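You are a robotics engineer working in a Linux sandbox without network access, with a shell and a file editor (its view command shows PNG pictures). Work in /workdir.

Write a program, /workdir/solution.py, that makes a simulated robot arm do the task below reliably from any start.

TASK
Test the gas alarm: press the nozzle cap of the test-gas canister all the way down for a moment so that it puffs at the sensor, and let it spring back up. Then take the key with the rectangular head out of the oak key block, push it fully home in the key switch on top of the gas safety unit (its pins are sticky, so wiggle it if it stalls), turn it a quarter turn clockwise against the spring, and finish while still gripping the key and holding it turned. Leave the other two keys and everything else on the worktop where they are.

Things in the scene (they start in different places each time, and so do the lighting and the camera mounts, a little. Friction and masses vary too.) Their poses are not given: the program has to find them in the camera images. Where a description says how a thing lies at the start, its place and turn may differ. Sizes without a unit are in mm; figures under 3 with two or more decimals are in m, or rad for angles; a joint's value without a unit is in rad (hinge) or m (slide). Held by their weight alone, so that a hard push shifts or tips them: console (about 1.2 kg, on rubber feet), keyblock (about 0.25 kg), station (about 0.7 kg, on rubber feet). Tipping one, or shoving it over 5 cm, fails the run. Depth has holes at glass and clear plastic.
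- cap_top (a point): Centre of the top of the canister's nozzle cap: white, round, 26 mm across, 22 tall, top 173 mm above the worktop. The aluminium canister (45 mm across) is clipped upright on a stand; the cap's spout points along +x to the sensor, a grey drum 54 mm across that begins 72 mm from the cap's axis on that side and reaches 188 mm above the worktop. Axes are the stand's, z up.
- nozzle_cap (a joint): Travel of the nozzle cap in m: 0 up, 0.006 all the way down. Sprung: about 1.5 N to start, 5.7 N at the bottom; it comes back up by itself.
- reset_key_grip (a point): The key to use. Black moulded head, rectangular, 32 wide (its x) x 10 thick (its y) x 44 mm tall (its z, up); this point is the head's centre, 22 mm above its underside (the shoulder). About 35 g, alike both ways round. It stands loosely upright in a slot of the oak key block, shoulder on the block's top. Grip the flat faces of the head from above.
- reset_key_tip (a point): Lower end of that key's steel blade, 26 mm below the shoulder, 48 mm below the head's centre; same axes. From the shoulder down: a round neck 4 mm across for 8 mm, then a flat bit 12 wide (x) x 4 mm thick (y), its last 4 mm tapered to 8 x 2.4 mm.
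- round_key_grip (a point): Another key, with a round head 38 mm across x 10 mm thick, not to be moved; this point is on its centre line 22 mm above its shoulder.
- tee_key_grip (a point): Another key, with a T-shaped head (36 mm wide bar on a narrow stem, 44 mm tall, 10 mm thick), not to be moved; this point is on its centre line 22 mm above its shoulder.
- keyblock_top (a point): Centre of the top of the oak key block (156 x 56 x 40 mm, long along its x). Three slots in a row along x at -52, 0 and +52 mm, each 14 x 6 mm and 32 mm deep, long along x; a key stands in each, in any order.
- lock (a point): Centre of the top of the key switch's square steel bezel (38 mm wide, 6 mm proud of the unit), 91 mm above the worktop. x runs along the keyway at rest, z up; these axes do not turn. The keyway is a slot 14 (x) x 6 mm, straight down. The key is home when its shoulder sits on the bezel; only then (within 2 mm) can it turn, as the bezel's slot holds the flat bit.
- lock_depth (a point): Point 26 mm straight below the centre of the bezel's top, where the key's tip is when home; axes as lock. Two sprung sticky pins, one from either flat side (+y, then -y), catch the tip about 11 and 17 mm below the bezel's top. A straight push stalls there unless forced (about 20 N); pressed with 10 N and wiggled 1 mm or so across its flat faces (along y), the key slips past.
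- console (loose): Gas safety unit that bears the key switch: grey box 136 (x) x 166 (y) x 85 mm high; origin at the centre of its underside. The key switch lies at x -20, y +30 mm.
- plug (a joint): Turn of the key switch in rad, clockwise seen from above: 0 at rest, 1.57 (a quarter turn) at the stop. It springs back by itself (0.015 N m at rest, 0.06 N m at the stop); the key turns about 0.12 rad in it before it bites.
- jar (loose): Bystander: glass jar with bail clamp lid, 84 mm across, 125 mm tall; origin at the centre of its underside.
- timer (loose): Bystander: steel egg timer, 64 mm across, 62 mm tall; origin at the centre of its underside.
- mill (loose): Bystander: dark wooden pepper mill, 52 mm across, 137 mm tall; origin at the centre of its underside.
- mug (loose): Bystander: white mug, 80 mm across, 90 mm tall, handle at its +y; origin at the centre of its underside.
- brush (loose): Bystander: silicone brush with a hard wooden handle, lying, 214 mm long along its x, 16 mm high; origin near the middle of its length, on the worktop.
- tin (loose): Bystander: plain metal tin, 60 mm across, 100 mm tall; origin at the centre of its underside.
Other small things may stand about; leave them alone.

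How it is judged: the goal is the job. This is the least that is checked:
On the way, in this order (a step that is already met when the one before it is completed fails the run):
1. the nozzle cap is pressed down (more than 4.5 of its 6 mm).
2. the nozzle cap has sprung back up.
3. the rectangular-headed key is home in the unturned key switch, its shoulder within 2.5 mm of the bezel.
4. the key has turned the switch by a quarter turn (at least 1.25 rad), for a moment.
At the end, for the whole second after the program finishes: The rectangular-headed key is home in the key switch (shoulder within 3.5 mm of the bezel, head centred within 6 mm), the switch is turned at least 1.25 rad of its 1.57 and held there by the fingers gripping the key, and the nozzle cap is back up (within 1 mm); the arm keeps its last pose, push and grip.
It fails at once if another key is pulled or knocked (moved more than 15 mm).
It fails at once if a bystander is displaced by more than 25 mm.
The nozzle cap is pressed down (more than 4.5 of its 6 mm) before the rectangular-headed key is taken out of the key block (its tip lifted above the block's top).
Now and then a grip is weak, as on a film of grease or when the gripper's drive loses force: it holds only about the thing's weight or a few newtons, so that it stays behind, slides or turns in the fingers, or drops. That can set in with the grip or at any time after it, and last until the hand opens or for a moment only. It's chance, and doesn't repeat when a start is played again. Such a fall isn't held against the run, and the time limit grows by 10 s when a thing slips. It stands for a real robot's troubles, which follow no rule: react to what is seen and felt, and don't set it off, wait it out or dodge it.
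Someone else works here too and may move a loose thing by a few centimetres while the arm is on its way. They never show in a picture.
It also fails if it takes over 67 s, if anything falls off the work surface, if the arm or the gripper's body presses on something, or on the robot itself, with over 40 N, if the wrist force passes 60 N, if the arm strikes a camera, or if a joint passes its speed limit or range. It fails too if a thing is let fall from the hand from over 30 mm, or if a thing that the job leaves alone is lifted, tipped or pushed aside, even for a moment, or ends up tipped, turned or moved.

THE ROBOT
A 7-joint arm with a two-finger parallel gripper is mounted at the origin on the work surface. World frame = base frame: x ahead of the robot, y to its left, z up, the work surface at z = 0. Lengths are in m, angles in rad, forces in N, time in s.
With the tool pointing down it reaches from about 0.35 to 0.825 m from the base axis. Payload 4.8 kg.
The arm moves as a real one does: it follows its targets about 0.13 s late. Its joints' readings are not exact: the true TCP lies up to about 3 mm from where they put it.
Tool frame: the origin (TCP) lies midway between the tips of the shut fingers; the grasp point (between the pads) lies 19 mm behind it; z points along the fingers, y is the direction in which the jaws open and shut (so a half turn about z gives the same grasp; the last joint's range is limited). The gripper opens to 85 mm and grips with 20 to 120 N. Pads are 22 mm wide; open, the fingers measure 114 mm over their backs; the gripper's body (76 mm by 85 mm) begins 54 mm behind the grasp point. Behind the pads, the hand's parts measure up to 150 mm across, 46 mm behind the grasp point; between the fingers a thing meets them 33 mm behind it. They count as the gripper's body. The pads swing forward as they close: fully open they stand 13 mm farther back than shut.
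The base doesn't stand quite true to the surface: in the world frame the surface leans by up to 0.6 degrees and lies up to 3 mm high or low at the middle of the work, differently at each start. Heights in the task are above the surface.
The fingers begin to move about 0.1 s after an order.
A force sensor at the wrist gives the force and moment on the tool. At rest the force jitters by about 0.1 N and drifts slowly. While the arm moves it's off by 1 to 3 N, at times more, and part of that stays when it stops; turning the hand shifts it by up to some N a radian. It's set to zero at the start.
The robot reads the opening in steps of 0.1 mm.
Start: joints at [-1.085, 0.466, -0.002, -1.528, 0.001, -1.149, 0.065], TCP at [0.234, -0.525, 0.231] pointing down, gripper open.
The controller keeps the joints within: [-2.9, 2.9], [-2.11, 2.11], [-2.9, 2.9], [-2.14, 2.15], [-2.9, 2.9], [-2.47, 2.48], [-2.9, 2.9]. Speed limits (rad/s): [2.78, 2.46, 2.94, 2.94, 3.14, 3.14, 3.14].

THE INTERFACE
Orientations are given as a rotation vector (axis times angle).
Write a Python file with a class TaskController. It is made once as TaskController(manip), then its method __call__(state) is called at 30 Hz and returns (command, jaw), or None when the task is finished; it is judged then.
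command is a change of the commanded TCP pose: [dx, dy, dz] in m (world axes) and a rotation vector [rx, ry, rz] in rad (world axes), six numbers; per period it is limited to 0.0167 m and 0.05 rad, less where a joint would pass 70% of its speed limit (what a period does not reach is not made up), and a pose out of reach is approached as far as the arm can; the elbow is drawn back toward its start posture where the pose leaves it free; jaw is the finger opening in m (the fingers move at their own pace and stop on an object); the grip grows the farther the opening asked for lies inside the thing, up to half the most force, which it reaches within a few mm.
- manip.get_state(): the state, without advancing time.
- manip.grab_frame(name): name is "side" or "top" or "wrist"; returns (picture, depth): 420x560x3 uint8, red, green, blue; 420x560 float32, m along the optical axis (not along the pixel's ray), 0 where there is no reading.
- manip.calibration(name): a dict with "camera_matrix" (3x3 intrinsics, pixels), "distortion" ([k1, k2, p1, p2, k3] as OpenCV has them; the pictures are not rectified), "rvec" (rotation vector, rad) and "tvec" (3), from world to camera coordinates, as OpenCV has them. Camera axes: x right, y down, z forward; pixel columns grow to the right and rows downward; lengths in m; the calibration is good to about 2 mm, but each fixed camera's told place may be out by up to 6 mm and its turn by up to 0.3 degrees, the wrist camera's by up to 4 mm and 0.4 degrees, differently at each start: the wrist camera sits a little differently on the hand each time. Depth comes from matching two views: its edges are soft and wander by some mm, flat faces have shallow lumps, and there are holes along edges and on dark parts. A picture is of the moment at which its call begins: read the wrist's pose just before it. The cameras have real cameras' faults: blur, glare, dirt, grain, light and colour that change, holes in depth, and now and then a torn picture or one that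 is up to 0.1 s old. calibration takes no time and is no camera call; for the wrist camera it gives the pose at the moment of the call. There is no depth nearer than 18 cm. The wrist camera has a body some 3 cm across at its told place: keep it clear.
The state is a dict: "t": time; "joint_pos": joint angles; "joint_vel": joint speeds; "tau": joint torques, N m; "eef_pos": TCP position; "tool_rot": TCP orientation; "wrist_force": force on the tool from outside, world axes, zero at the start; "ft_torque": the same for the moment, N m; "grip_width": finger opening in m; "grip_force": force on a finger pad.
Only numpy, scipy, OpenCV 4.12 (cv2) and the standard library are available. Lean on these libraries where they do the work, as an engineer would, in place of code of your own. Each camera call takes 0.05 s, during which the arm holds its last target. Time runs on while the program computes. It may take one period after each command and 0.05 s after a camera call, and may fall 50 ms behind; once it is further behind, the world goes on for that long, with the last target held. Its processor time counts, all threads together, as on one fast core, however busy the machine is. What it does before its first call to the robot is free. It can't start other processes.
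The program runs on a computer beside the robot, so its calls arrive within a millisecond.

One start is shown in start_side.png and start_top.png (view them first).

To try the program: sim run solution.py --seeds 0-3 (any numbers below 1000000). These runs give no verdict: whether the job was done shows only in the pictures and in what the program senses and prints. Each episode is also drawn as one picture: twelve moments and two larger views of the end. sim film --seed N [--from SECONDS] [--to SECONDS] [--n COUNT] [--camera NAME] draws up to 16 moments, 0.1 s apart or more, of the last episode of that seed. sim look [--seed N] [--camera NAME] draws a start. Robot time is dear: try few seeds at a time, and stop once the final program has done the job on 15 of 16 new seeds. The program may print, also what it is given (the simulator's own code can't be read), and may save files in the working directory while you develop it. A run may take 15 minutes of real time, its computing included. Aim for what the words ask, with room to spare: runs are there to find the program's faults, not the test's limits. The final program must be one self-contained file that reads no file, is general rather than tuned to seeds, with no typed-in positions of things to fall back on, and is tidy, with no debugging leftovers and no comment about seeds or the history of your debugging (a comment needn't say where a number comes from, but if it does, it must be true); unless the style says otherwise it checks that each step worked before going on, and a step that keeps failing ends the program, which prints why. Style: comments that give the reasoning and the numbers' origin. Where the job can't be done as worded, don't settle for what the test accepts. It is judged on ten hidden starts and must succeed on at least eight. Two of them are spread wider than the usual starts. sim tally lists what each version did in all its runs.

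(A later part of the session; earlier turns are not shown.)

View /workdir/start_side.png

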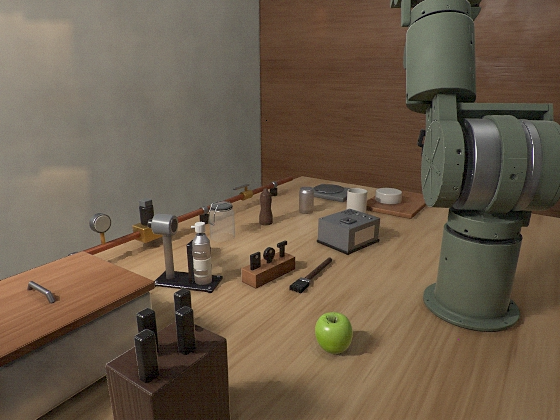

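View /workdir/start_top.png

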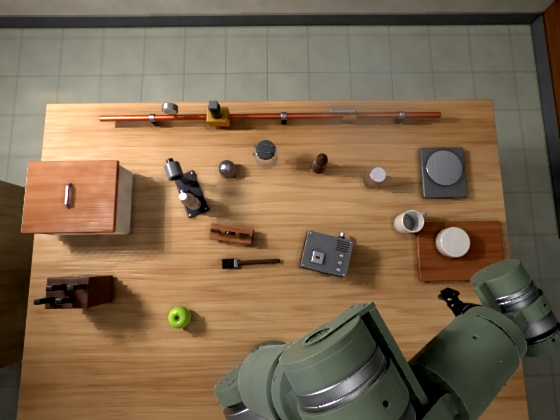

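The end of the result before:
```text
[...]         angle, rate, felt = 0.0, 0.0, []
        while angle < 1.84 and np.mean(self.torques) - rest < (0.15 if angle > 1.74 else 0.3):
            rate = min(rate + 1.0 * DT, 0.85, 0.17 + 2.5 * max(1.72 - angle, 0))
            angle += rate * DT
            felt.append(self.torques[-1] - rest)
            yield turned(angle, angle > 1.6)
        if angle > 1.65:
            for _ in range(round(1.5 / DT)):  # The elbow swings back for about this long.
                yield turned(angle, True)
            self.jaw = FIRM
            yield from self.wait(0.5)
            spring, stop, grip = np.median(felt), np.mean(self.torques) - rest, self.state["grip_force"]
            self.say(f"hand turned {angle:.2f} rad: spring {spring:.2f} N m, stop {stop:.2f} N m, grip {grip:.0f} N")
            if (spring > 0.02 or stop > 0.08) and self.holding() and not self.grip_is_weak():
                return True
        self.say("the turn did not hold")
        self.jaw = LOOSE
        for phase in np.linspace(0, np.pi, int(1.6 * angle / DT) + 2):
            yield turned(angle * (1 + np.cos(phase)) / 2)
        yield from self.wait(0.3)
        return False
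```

```bash
cd /workdir && ls pics/film_*_2[01][0-9].png && python3 -c "
import cv2,glob,numpy as np
W=[];T=[]
for s in range(200,216):
    f=sorted(glob.glob(f'pics/film_*_{s}.png'))[-1]
    im=cv2.imread(f); w=cv2.resize(im[675:,:600],(400,300),interpolation=cv2.INTER_AREA); t=im[775:1035,740:1140].copy()
    for a in (w,t): cv2.putText(a,str(s),(330,25),0,0.8,(0,0,255),2)
    W.append(w);T.append(t)
for n,L in (('w',W),('t',T)):
    cv2.imwrite(f'dev/ends_{n}.png',np.vstack([np.hstack(L[i:i+4]) for i in range(0,16,4)]))
"; sim tally | tail -30; md5sum solution.py
```

View /workdir/dev/ends_w.png

View /workdir/dev/ends_t.png

```bash
cd /workdir && sed -n 305,560p solution.py
```

```text
pics/film_60_200.png
pics/film_60_201.png
pics/film_60_202.png
pics/film_60_203.png
pics/film_60_204.png
pics/film_60_205.png
pics/film_60_206.png
pics/film_60_207.png
pics/film_68_208.png
pics/film_68_209.png
pics/film_68_210.png
pics/film_68_211.png
pics/film_68_212.png
pics/film_68_213.png
pics/film_68_214.png
pics/film_68_215.png
versions 1-4: 11 runs
version 5, dev/logged.py: 2 runs, on seeds 0-1; peak wrist force 60 N, highest fall 0 mm, largest shift of a thing to be left alone 2 mm
version 6, dev/logged.py: 2 runs, on seeds 0-1; peak wrist force 44 N, highest fall 0 mm, largest shift of a thing to be left alone 2 mm
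version 7, dev/logged.py: 2 runs, on seeds 2-3; peak wrist force 24 N, highest fall 0 mm, largest shift of a thing to be left alone 2 mm
version 8, dev/logged.py: 4 runs, on seeds 2-5; peak wrist force 20 N, highest fall 0 mm, largest shift of a thing to be left alone 2 mm
version 9, dev/logged.py: 8 runs, on seeds 6-13; peak wrist force 19 N, highest fall 0 mm, largest shift of a thing to be left alone 4 mm
version 10, dev/logged.py: 4 runs, on seeds 14-17; peak wrist force 18 N, highest fall 12 mm, largest shift of a thing to be left alone 3 mm
version 11, dev/logged.py: 4 runs, on seeds 18-21; peak wrist force 17 N, highest fall 9 mm, largest shift of a thing to be left alone 5 mm
version 12, dev/logged.py: 4 runs, on seeds 22-25; peak wrist force 25 N, highest fall 3 mm, largest shift of a thing to be left alone 4 mm
version 13, solution.py: 8 runs, on seeds 100-107; peak wrist force 61 N, highest fall 0 mm, largest shift of a thing to be left alone 3 mm
version 14, dev/logged.py: 2 runs, on seeds 102-103; peak wrist force 60 N, highest fall 0 mm, largest shift of a thing to be left alone 2 mm
version 15, dev/logged.py: 1 runs, on seeds 103; peak wrist force 38 N, highest fall 0 mm, largest shift of a thing to be left alone 3 mm
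version 16, solution.py as it stands: 16 runs, on seeds 200-215; peak wrist force 32 N, highest fall 9 mm, largest shift of a thing to be left alone 5 mm
a7a96e0d4513ce6203bf73b2d301bbee  solution.py
```

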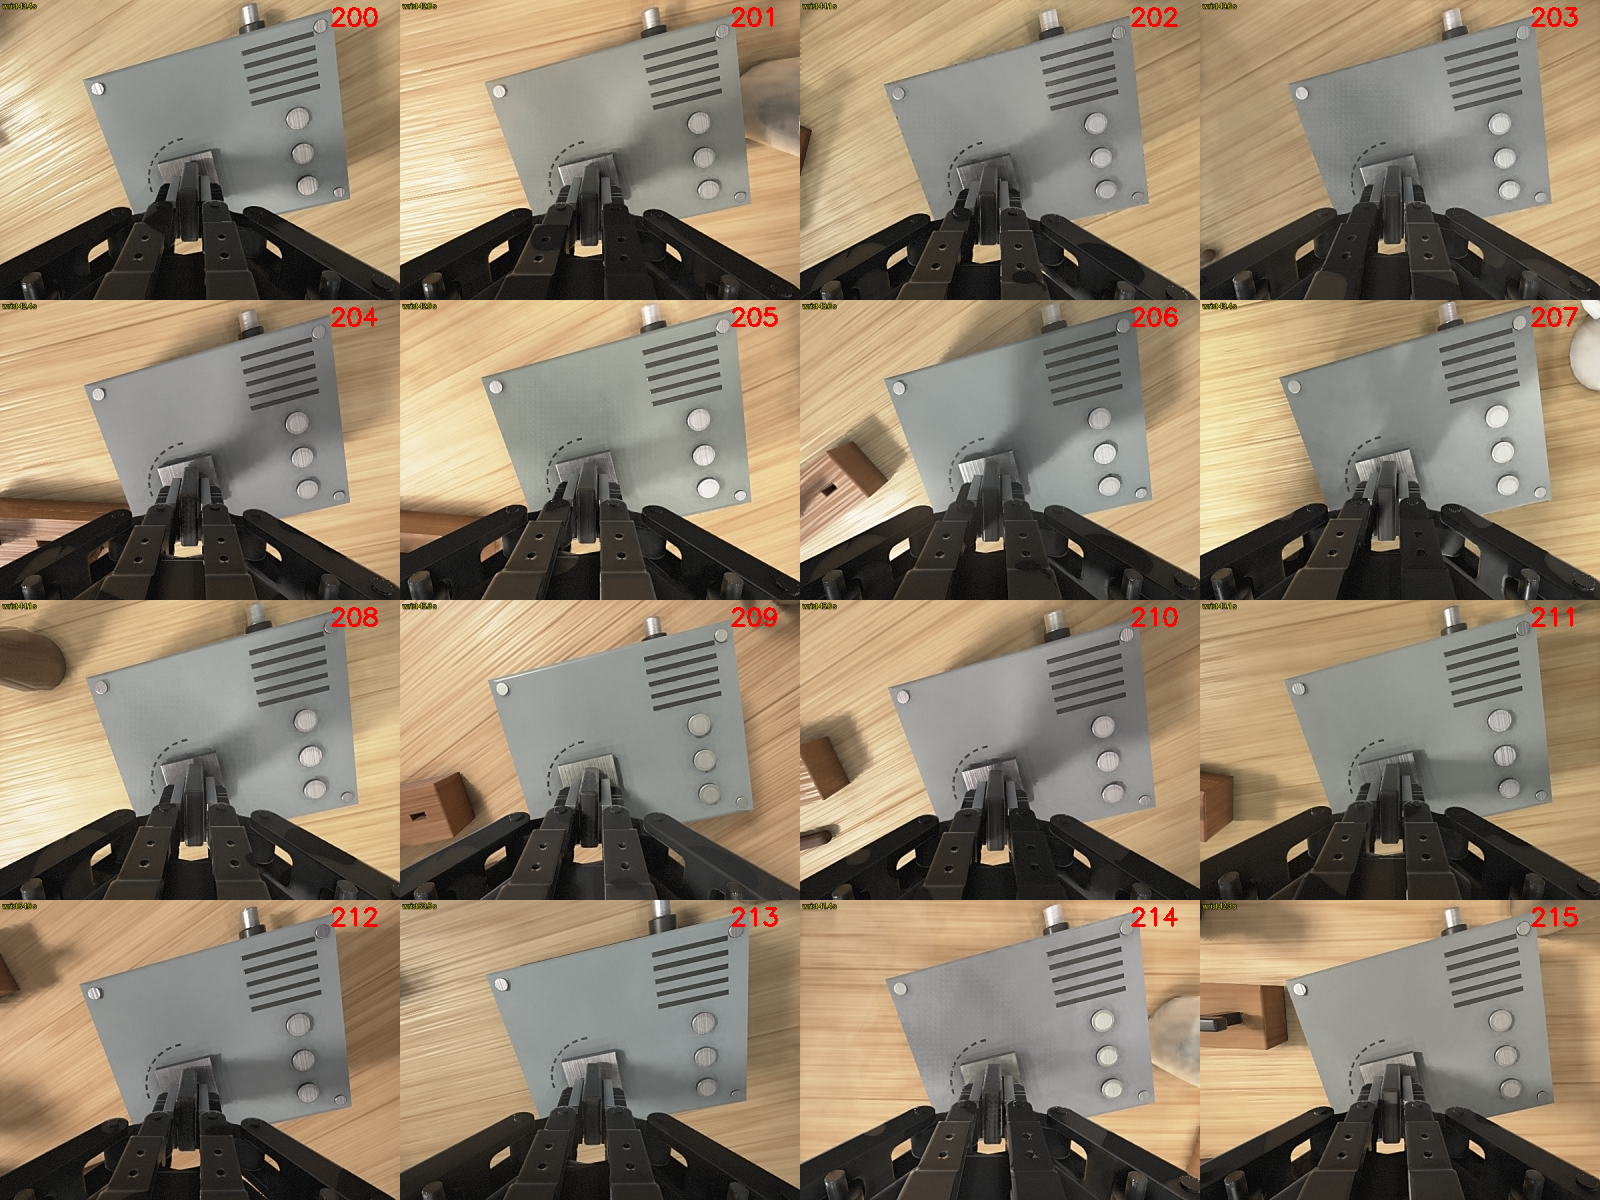

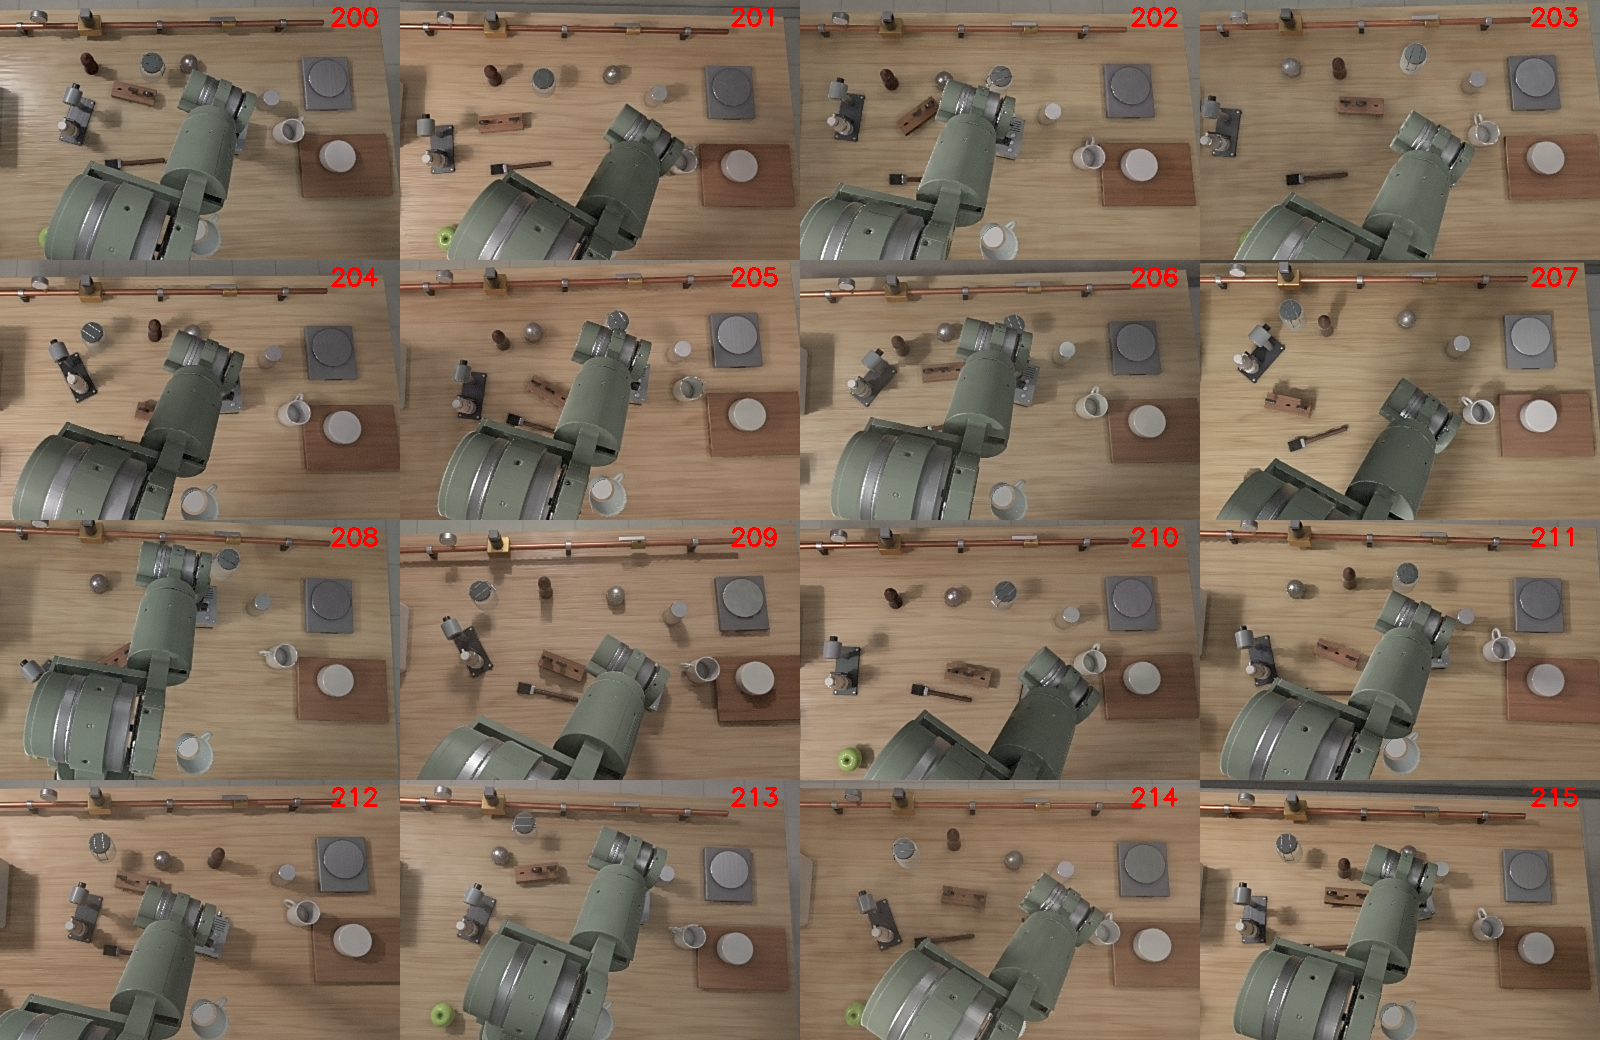

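```text
    outline = 1e-3 * np.vstack([np.linspace([6, 0, -13], [-7, 0, -13], 14),
                                np.linspace([-11, 0, -18], [-11, 0, -34], 14)])
    pads = np.vstack([outline + side * state["grip_width"] / 2 * Y for side in (-1, 1)])
    polarity = np.repeat([1, -1], len(outline))
    slope = cv2.Sobel(np.sqrt(cv2.GaussianBlur(view.grey(), (0, 0), 0.8) + 10), -1, 1, 0)
    offset = np.zeros(3)
    for step, n in ((0.0008, 6), (0.0002, 4)):
        trials = offset + step * np.mgrid[-n:n + 1, -n:n + 1, -n:n + 1].reshape(3, -1).T
        points = state["eef_pos"] + (pads - trials[:, None]) @ rot(state["tool_rot"]).T
        offset = trials[np.argmax(view.sample(slope, points) @ polarity)]
    return offset


def find_grip(view, state, expected, pivot):
    """How the key sits between the shut fingers, which are too near the camera for depth.

    The camera sees three edges of the head: the near lower and the far upper one against the
    background, and the near upper one as a highlight. They give the slide along the key and its
    turn about a pivot on its axis (tool axes). Small changes are preferred to large ones.
    """
    stick_out, pitch = (a.ravel() for a in np.meshgrid(
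        np.arange(-0.006, HEAD_TALL, 0.0005), fan(expected.pitch, 16, 1)))
    axes = rot(pitch[:, None] * Y)
    shoulders = pivot + axes[:, :, 2] * ((stick_out - pivot[2]) / np.cos(pitch))[:, None]
    # Pairs of probes in the key's axes (mm; x to the camera, z to the tip), darker one first. The
    # rounded edges show at x = 15.4, 15.7 and -14.1, measured in pictures of a firmly held key.
    steps = [(1.0, (14.7, 0, 0), (16.1, 0, 0)),
             (0.4, (14, -3.5, 0), (14, -6.5, 0)), (0.4, (14, 3.5, 0), (14, 6.5, 0)),
             (0.7, (13.5, 0, -44), (15.7, 0, -44)), (0.7, (17.5, 0, -44), (15.7, 0, -44)),
             (1.2, (-13.4, 0, -44), (-14.8, 0, -44))]
    # Pairs that both lie on one face: a step between them means the edge belongs to the background.
    plains = [(1.0, (14.4, 0, 0), (12, 0, 0)), (1.0, (-13, 0, -44), (-9, 0, -44))]
    probes = 1e-3 * np.array([pair[1:] for pair in steps + plains]).reshape(-1, 3)
    points = state["eef_pos"] + (shoulders[:, None] + probes @ axes.transpose(0, 2, 1)) @ rot(state["tool_rot"]).T
    tones = view.sample(np.log(cv2.GaussianBlur(np.float32(view.picture), (0, 0), 1.0) + 25), points)
    rise = tones[:, 1::2] - tones[:, ::2]
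    score = (np.sqrt(np.maximum(rise[:, :len(steps)], 0).max(2)) @ [pair[0] for pair in steps]
             - abs(rise[:, len(steps):]).max(2) @ [pair[0] for pair in plains]
             - 8 * abs(stick_out - expected.shoulder[2]) - abs(pitch - expected.pitch))
    best = score.argmax()
    return Grip(shoulders[best], pitch[best])


# --------------------------------------------------------------------------------- controller

class TaskController:
    def __init__(self, manip):
        self.manip = manip
        self.jaw = OPEN
        self.jaws = deque(maxlen=9)  # The orders of the last 0.3 s, which the fingers need to follow one.
        self.offsets = []  # Measurements of the wrist camera's place.
        self.forces, self.torques = deque(maxlen=8), deque(maxlen=5)
        self.steps = self.run()

    def __call__(self, state):
        self.state = state
        self.pos, self.tool = state["eef_pos"], rot(state["tool_rot"])
        self.jaws.append(self.jaw)
        self.forces.append(state["wrist_force"])
        # Against a clockwise turn, and about the tool's own axis, so that side forces have no lever.
        self.torques.append(-state["ft_torque"] @ self.tool[:, 2])
        try:
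            return next(self.steps), self.jaw
        except StopIteration:
            return None
        except Failure as failure:
            self.say(f"giving up: {failure}")
            return None

    def say(self, text):
        print(f"{self.state['t']:5.1f} s  {text}")

    # ---- Motion. cmd_pos and cmd_tool are the sum of the commands given so far.

    def command(self, pos, tool=None):
        tool = self.cmd_tool if tool is None else tool
        change = np.r_[pos - self.cmd_pos, rotvec(tool @ self.cmd_tool.T)]
        self.cmd_pos, self.cmd_tool = np.array(pos), tool
        return change

    def wait(self, seconds):
        for _ in range(round(seconds / DT)):
            yield np.zeros(6)

    def halt(self):
        """Take back the lead that the command has over the arm, which would go on raising the force."""
        return self.command(np.r_[self.cmd_pos[:2], self.pos[2]])

    def glide(self, pos, tool=None, accel=0.9):
        """Cosine ramp on an arc about the base, turning the way that spares the last joint's limit."""
        def split(pos, tool):
            yaw = nearest(np.arctan2(tool[0, 1], -tool[1, 1]), bearing(pos), 2 * np.pi)
            return np.r_[np.hypot(*pos[:2]), bearing(pos), pos[2], yaw, rotvec(pointing_down(yaw).T @ tool)]

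        start = split(self.cmd_pos, self.cmd_tool)
        change = split(pos, self.cmd_tool if tool is None else tool) - start
        radius = start[0] + max(change[0], 0)
        length, angle = np.linalg.norm(change[:3] * [1, radius, 1]), np.linalg.norm(change[3:])
        # At most 0.4 m/s and 1.2 rad/s: 80% of what a period allows, so no command is cut short.
        seconds = np.pi * max(length / 0.8, angle / 2.4, np.sqrt(length / accel / 2), np.sqrt(angle / 6), 0.08)
        for phase in np.linspace(0, np.pi, int(seconds / DT) + 2)[1:]:
            now = start + change * (1 - np.cos(phase)) / 2
            yield self.command(now[0] * heading(now[1]) + now[2] * UP, pointing_down(now[3]) @ rot(now[4:]))

    def move(self, pos, tool=None, accel=0.9):
        """Glide, and wait until the arm is so still that a picture 0.1 s old does no harm."""
        tool = self.cmd_tool if tool is None else tool
        for _ in range(3):
            yield from self.glide(pos, tool, accel)
            trail = deque(maxlen=5)
            for tick in range(36):
                trail.append(self.pos)
                if tick > 7 and np.ptp(trail, axis=0).max() < 0.0005:
                    break
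                yield np.zeros(6)
            if np.linalg.norm(self.pos - pos) < 0.007 and np.linalg.norm(rotvec(self.tool @ tool.T)) < 0.02:
                return
            self.cmd_pos, self.cmd_tool = self.pos.copy(), self.tool  # A joint limit ate some of the commands.
        raise Failure(f"the arm cannot reach {np.round(pos, 3)}")

    def track(self, xy, speed):
        """One period of going down the vertical through xy, slowly trimming away any offset."""
        self.cmd_pos[:2] -= 1.5 * DT * np.clip(xy - self.pos[:2], -0.001, 0.001)
        lateral = self.cmd_pos[:2] + np.clip(xy - self.cmd_pos[:2], -0.0006, 0.0006)
        return self.command(np.r_[lateral, self.cmd_pos[2] - speed * DT])

    def descend(self, goal, speed=0.0):
        """Go down to the goal, arriving at 6 mm/s. False if the hand met something first."""
        rest = np.mean(self.forces, 0)[2]
        while self.pos[2] > goal[2]:
            if self.forces[-1][2] - rest > 7:  # Well above the 3 N that moving can add.
                yield self.halt()
                return False
            speed = min(speed + 0.25 * DT, 0.08, 0.006 + 2.6 * max(self.cmd_pos[2] - goal[2] - 0.001, 0))
            yield self.track(goal[:2], speed)
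        return True

    def approach(self, goal, gap):
        """Descend to the goal, making sure at a gap above it that nobody has moved the thing."""
        before = self.view
        if not (yield from self.descend(goal + gap * UP)):
            return False
        if has_moved(before, self.look(), goal):
            self.say("it has been moved")
            return False
        return (yield from self.descend(goal, 0.006))

    def pull(self, distance):
        """Rise straight at 30 mm/s after a descent.

        The shoulder joint has the most friction and reverses last, which swung the hand 4 mm
        sideways. A brief extra 7 mrad on that joint frees it together with the others.
        """
        start, tool = self.cmd_pos.copy(), self.cmd_tool
        centre, axis = SHOULDER_HEIGHT * UP, heading(self.state["joint_pos"][0] + np.pi / 2)
        for t in np.arange(DT, distance / 0.03 + 0.15, DT):
            kick = rot(-0.007 * min(t / 0.1, 1) * np.exp(-max(t - 0.25, 0) / 0.35) * axis)
            pos = start + 0.03 * (t - 0.15 * (1 - np.exp(-t / 0.15))) * UP
            yield self.command(centre + kick @ (pos - centre), kick @ tool)
        yield self.command(pos, tool)

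    # ---- Seeing

    def look(self):
        state, calibration = self.manip.get_state(), self.manip.calibration("wrist")
        frame = self.manip.grab_frame("wrist")
        if state["grip_width"] > OPEN - 0.001 and len(self.offsets) < 3:  # A median, against a torn picture.
            self.offsets.append(camera_offset(View(calibration, *frame), state))
        self.view = View(calibration, *frame, rot(state["tool_rot"]) @ np.median(self.offsets, 0))
        self.view_state = state
        return self.view

    def hover(self, name, find, guess, clearance, last_joint=-1.0, accel=0.9):
        """Hover straight above a thing until a picture confirms that the hand is over it."""
        for _ in range(6):
            goal, tool = guess.pos + clearance * UP, pointing_down(hand_yaw(guess, last_joint))
            if self.cmd_pos[2] > goal[2] + 0.02:  # Across first, then down, to pass over tall things.
                yield from self.glide(np.r_[goal[:2], self.cmd_pos[2]], tool, accel)
            yield from self.move(goal, tool, accel)
            seen = find(self.look(), guess)
            if seen.score > GOOD_FIT:
                if np.linalg.norm((seen.pos - guess.pos)[:2]) < 0.005 and abs(seen.yaw - guess.yaw) < 0.04:
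                    return seen
                guess = seen
        raise Failure(f"cannot get a steady sight of the {name}")

    def see_key(self, view, _):
        block = find_block(view, self.block)
        if block.score < GOOD_FIT:
            return block
        self.block = block
        return find_head(view, slot_of(block, self.slot))

    def see_lock(self, view, _):
        console = find_console(view, self.console)
        if console.score < GOOD_FIT:
            return console
        self.console = console
        return find_lock(view, console)

    def holding(self):
        """Whether the head is between the fingers; held by its very end, it tilts the pads and reads thinner."""
        return HEAD_THICK / 3 < self.state["grip_width"] < HEAD_THICK + 0.0015

    def grip_is_weak(self):
        """Whether the grip is under half of what the opening asked for should give."""
        return self.state["grip_force"] < {SHUT: 28, FIRM: 12}.get(max(self.jaws), 5)

    # ---- The job

    def run(self):
        self.cmd_pos, self.cmd_tool = self.pos.copy(), self.tool
        self.look()
        for _ in range(4):
            found = survey(View(self.manip.calibration("top"), *self.manip.grab_frame("top")))
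            if min(thing.score for thing in found) > 0.55:  # A good picture gives about 0.7 or more.
                break
        if min(thing.score for thing in found) < GOOD_FIT:
            raise Failure("the top camera does not show the canister, the key block and the console")
        cap, self.block, self.console = found
        yield from self.puff(cap)
        yield from self.choose_key()
        yield from self.take_key()
        yield from self.enter_lock()
        for _ in range(5):
            # A key that has slid far out of the hand is gripped afresh before it is turned.
            if (yield from self.push_home()) and self.grip.shoulder[2] < 0.018 and (yield from self.turn()):
                self.say("holding the key home and turned")
                return
            yield from self.regrip()
        raise Failure("the key will not go home and turn")

    def puff(self, cap):
        """Press the cap to its stop with the shut fingertips, and see that it comes back up."""
        clearance = 0.082  # Keeps the cap beyond the 18 cm within which there is no depth.
        for _ in range(3):
            cap = yield from self.hover("nozzle cap", find_cap, cap, clearance)
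            self.tall_points = self.view.cloud[self.view.height > 0.16][:, :2]
            self.jaw = SHUT
            travel = 0.0
            if (yield from self.approach(cap.pos + 0.006 * UP, 0.003)):
                rest, touch = np.mean(self.forces, 0)[2], self.pos[2]
                while self.pos[2] > cap.pos[2] - CAP_TRAVEL - 0.005:
                    push = self.forces[-1][2] - rest
                    if push < 1.0:  # The spring starts at 1.5 N ...
                        touch = self.pos[2]
                    if push > 8.5:  # ... and ends at 5.7 N, so this is the stop.
                        travel = touch - self.pos[2]
                        break
                    yield self.track(cap.pos[:2], 0.006 if push < 4 else 0.0035)
                yield self.halt()
                for _ in range(9):  # Puff for 0.3 s, unless the force against the stop keeps growing.
                    if self.forces[-1][2] - rest < 18:
                        yield np.zeros(6)
            yield from self.pull(0.012)
            yield from self.move(cap.pos + clearance * UP)
```

```bash
cd /workdir && sim film --seed 213 --from 18.5 --to 28 --n 16 --camera wrist; sim film --seed 209 --from 18.5 --to 26 --n 16 --camera wrist; sim film --seed 212 --from 17 --to 24.5 --n 16 --camera wrist; sim tally --help 2>&1 | head
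```

```text
picture: /workdir/pics/part_2_213.png
picture: /workdir/pics/part_3_209.png
picture: /workdir/pics/part_4_212.png
usage: sim tally [-h] [program]

positional arguments:
  program

options:
  -h, --help  show this help message and exit
```

View /workdir/pics/part_2_213.png

View /workdir/pics/part_3_209.png

View /workdir/pics/part_4_212.png

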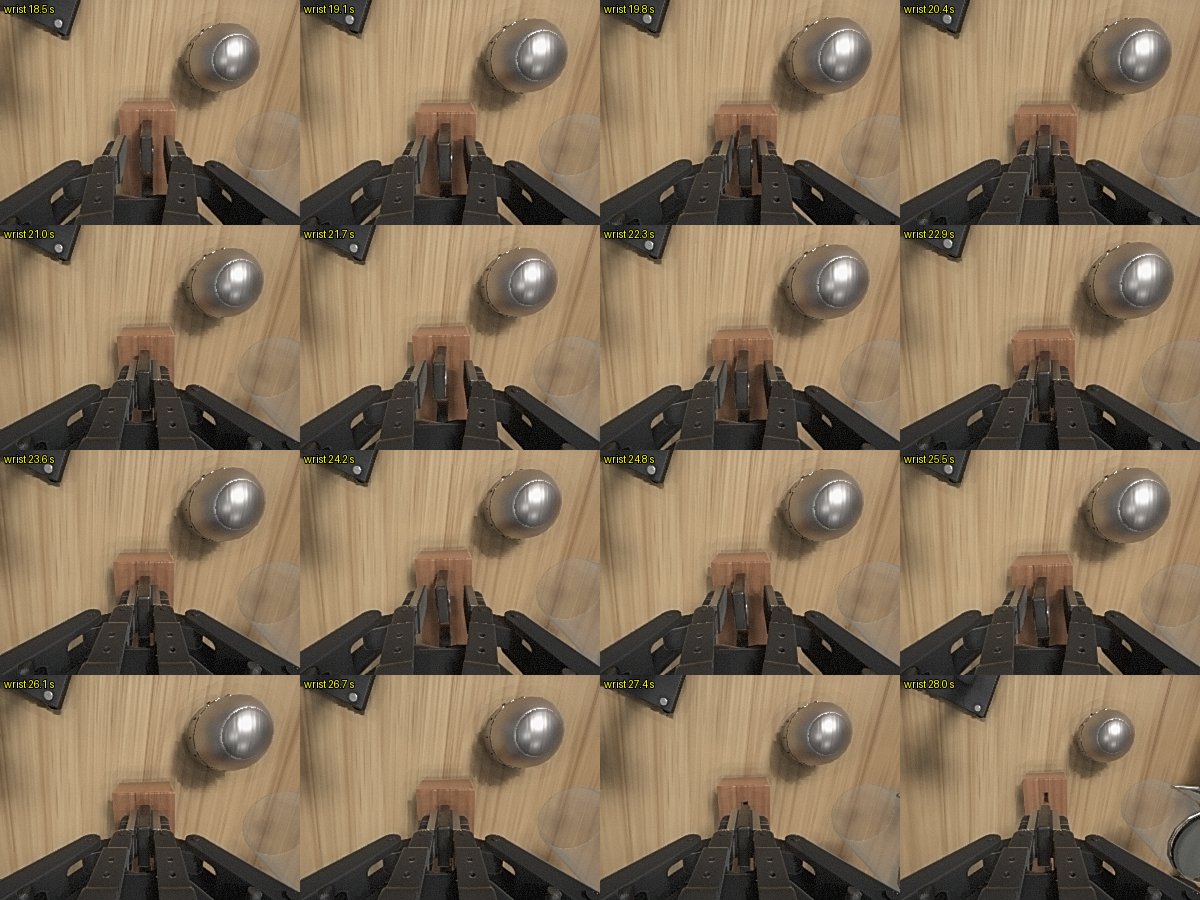

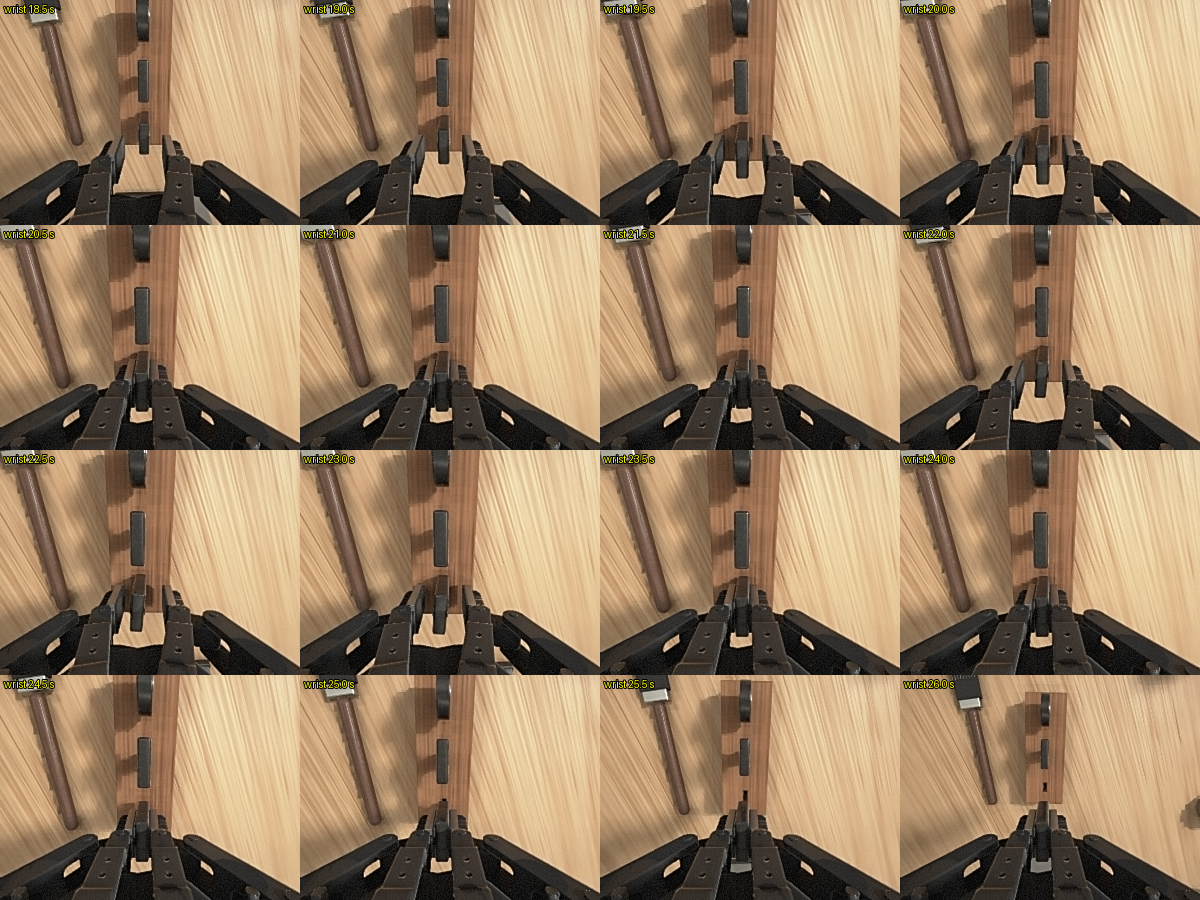

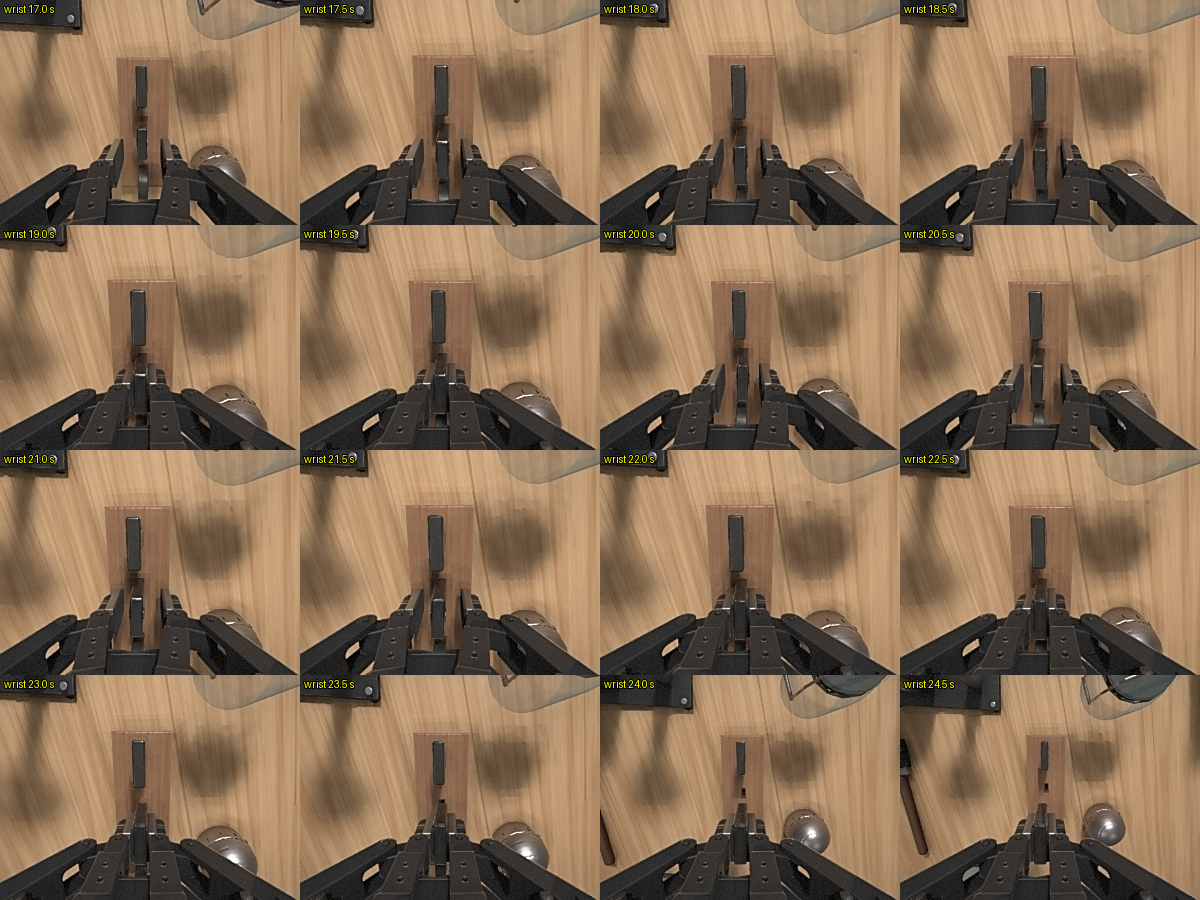

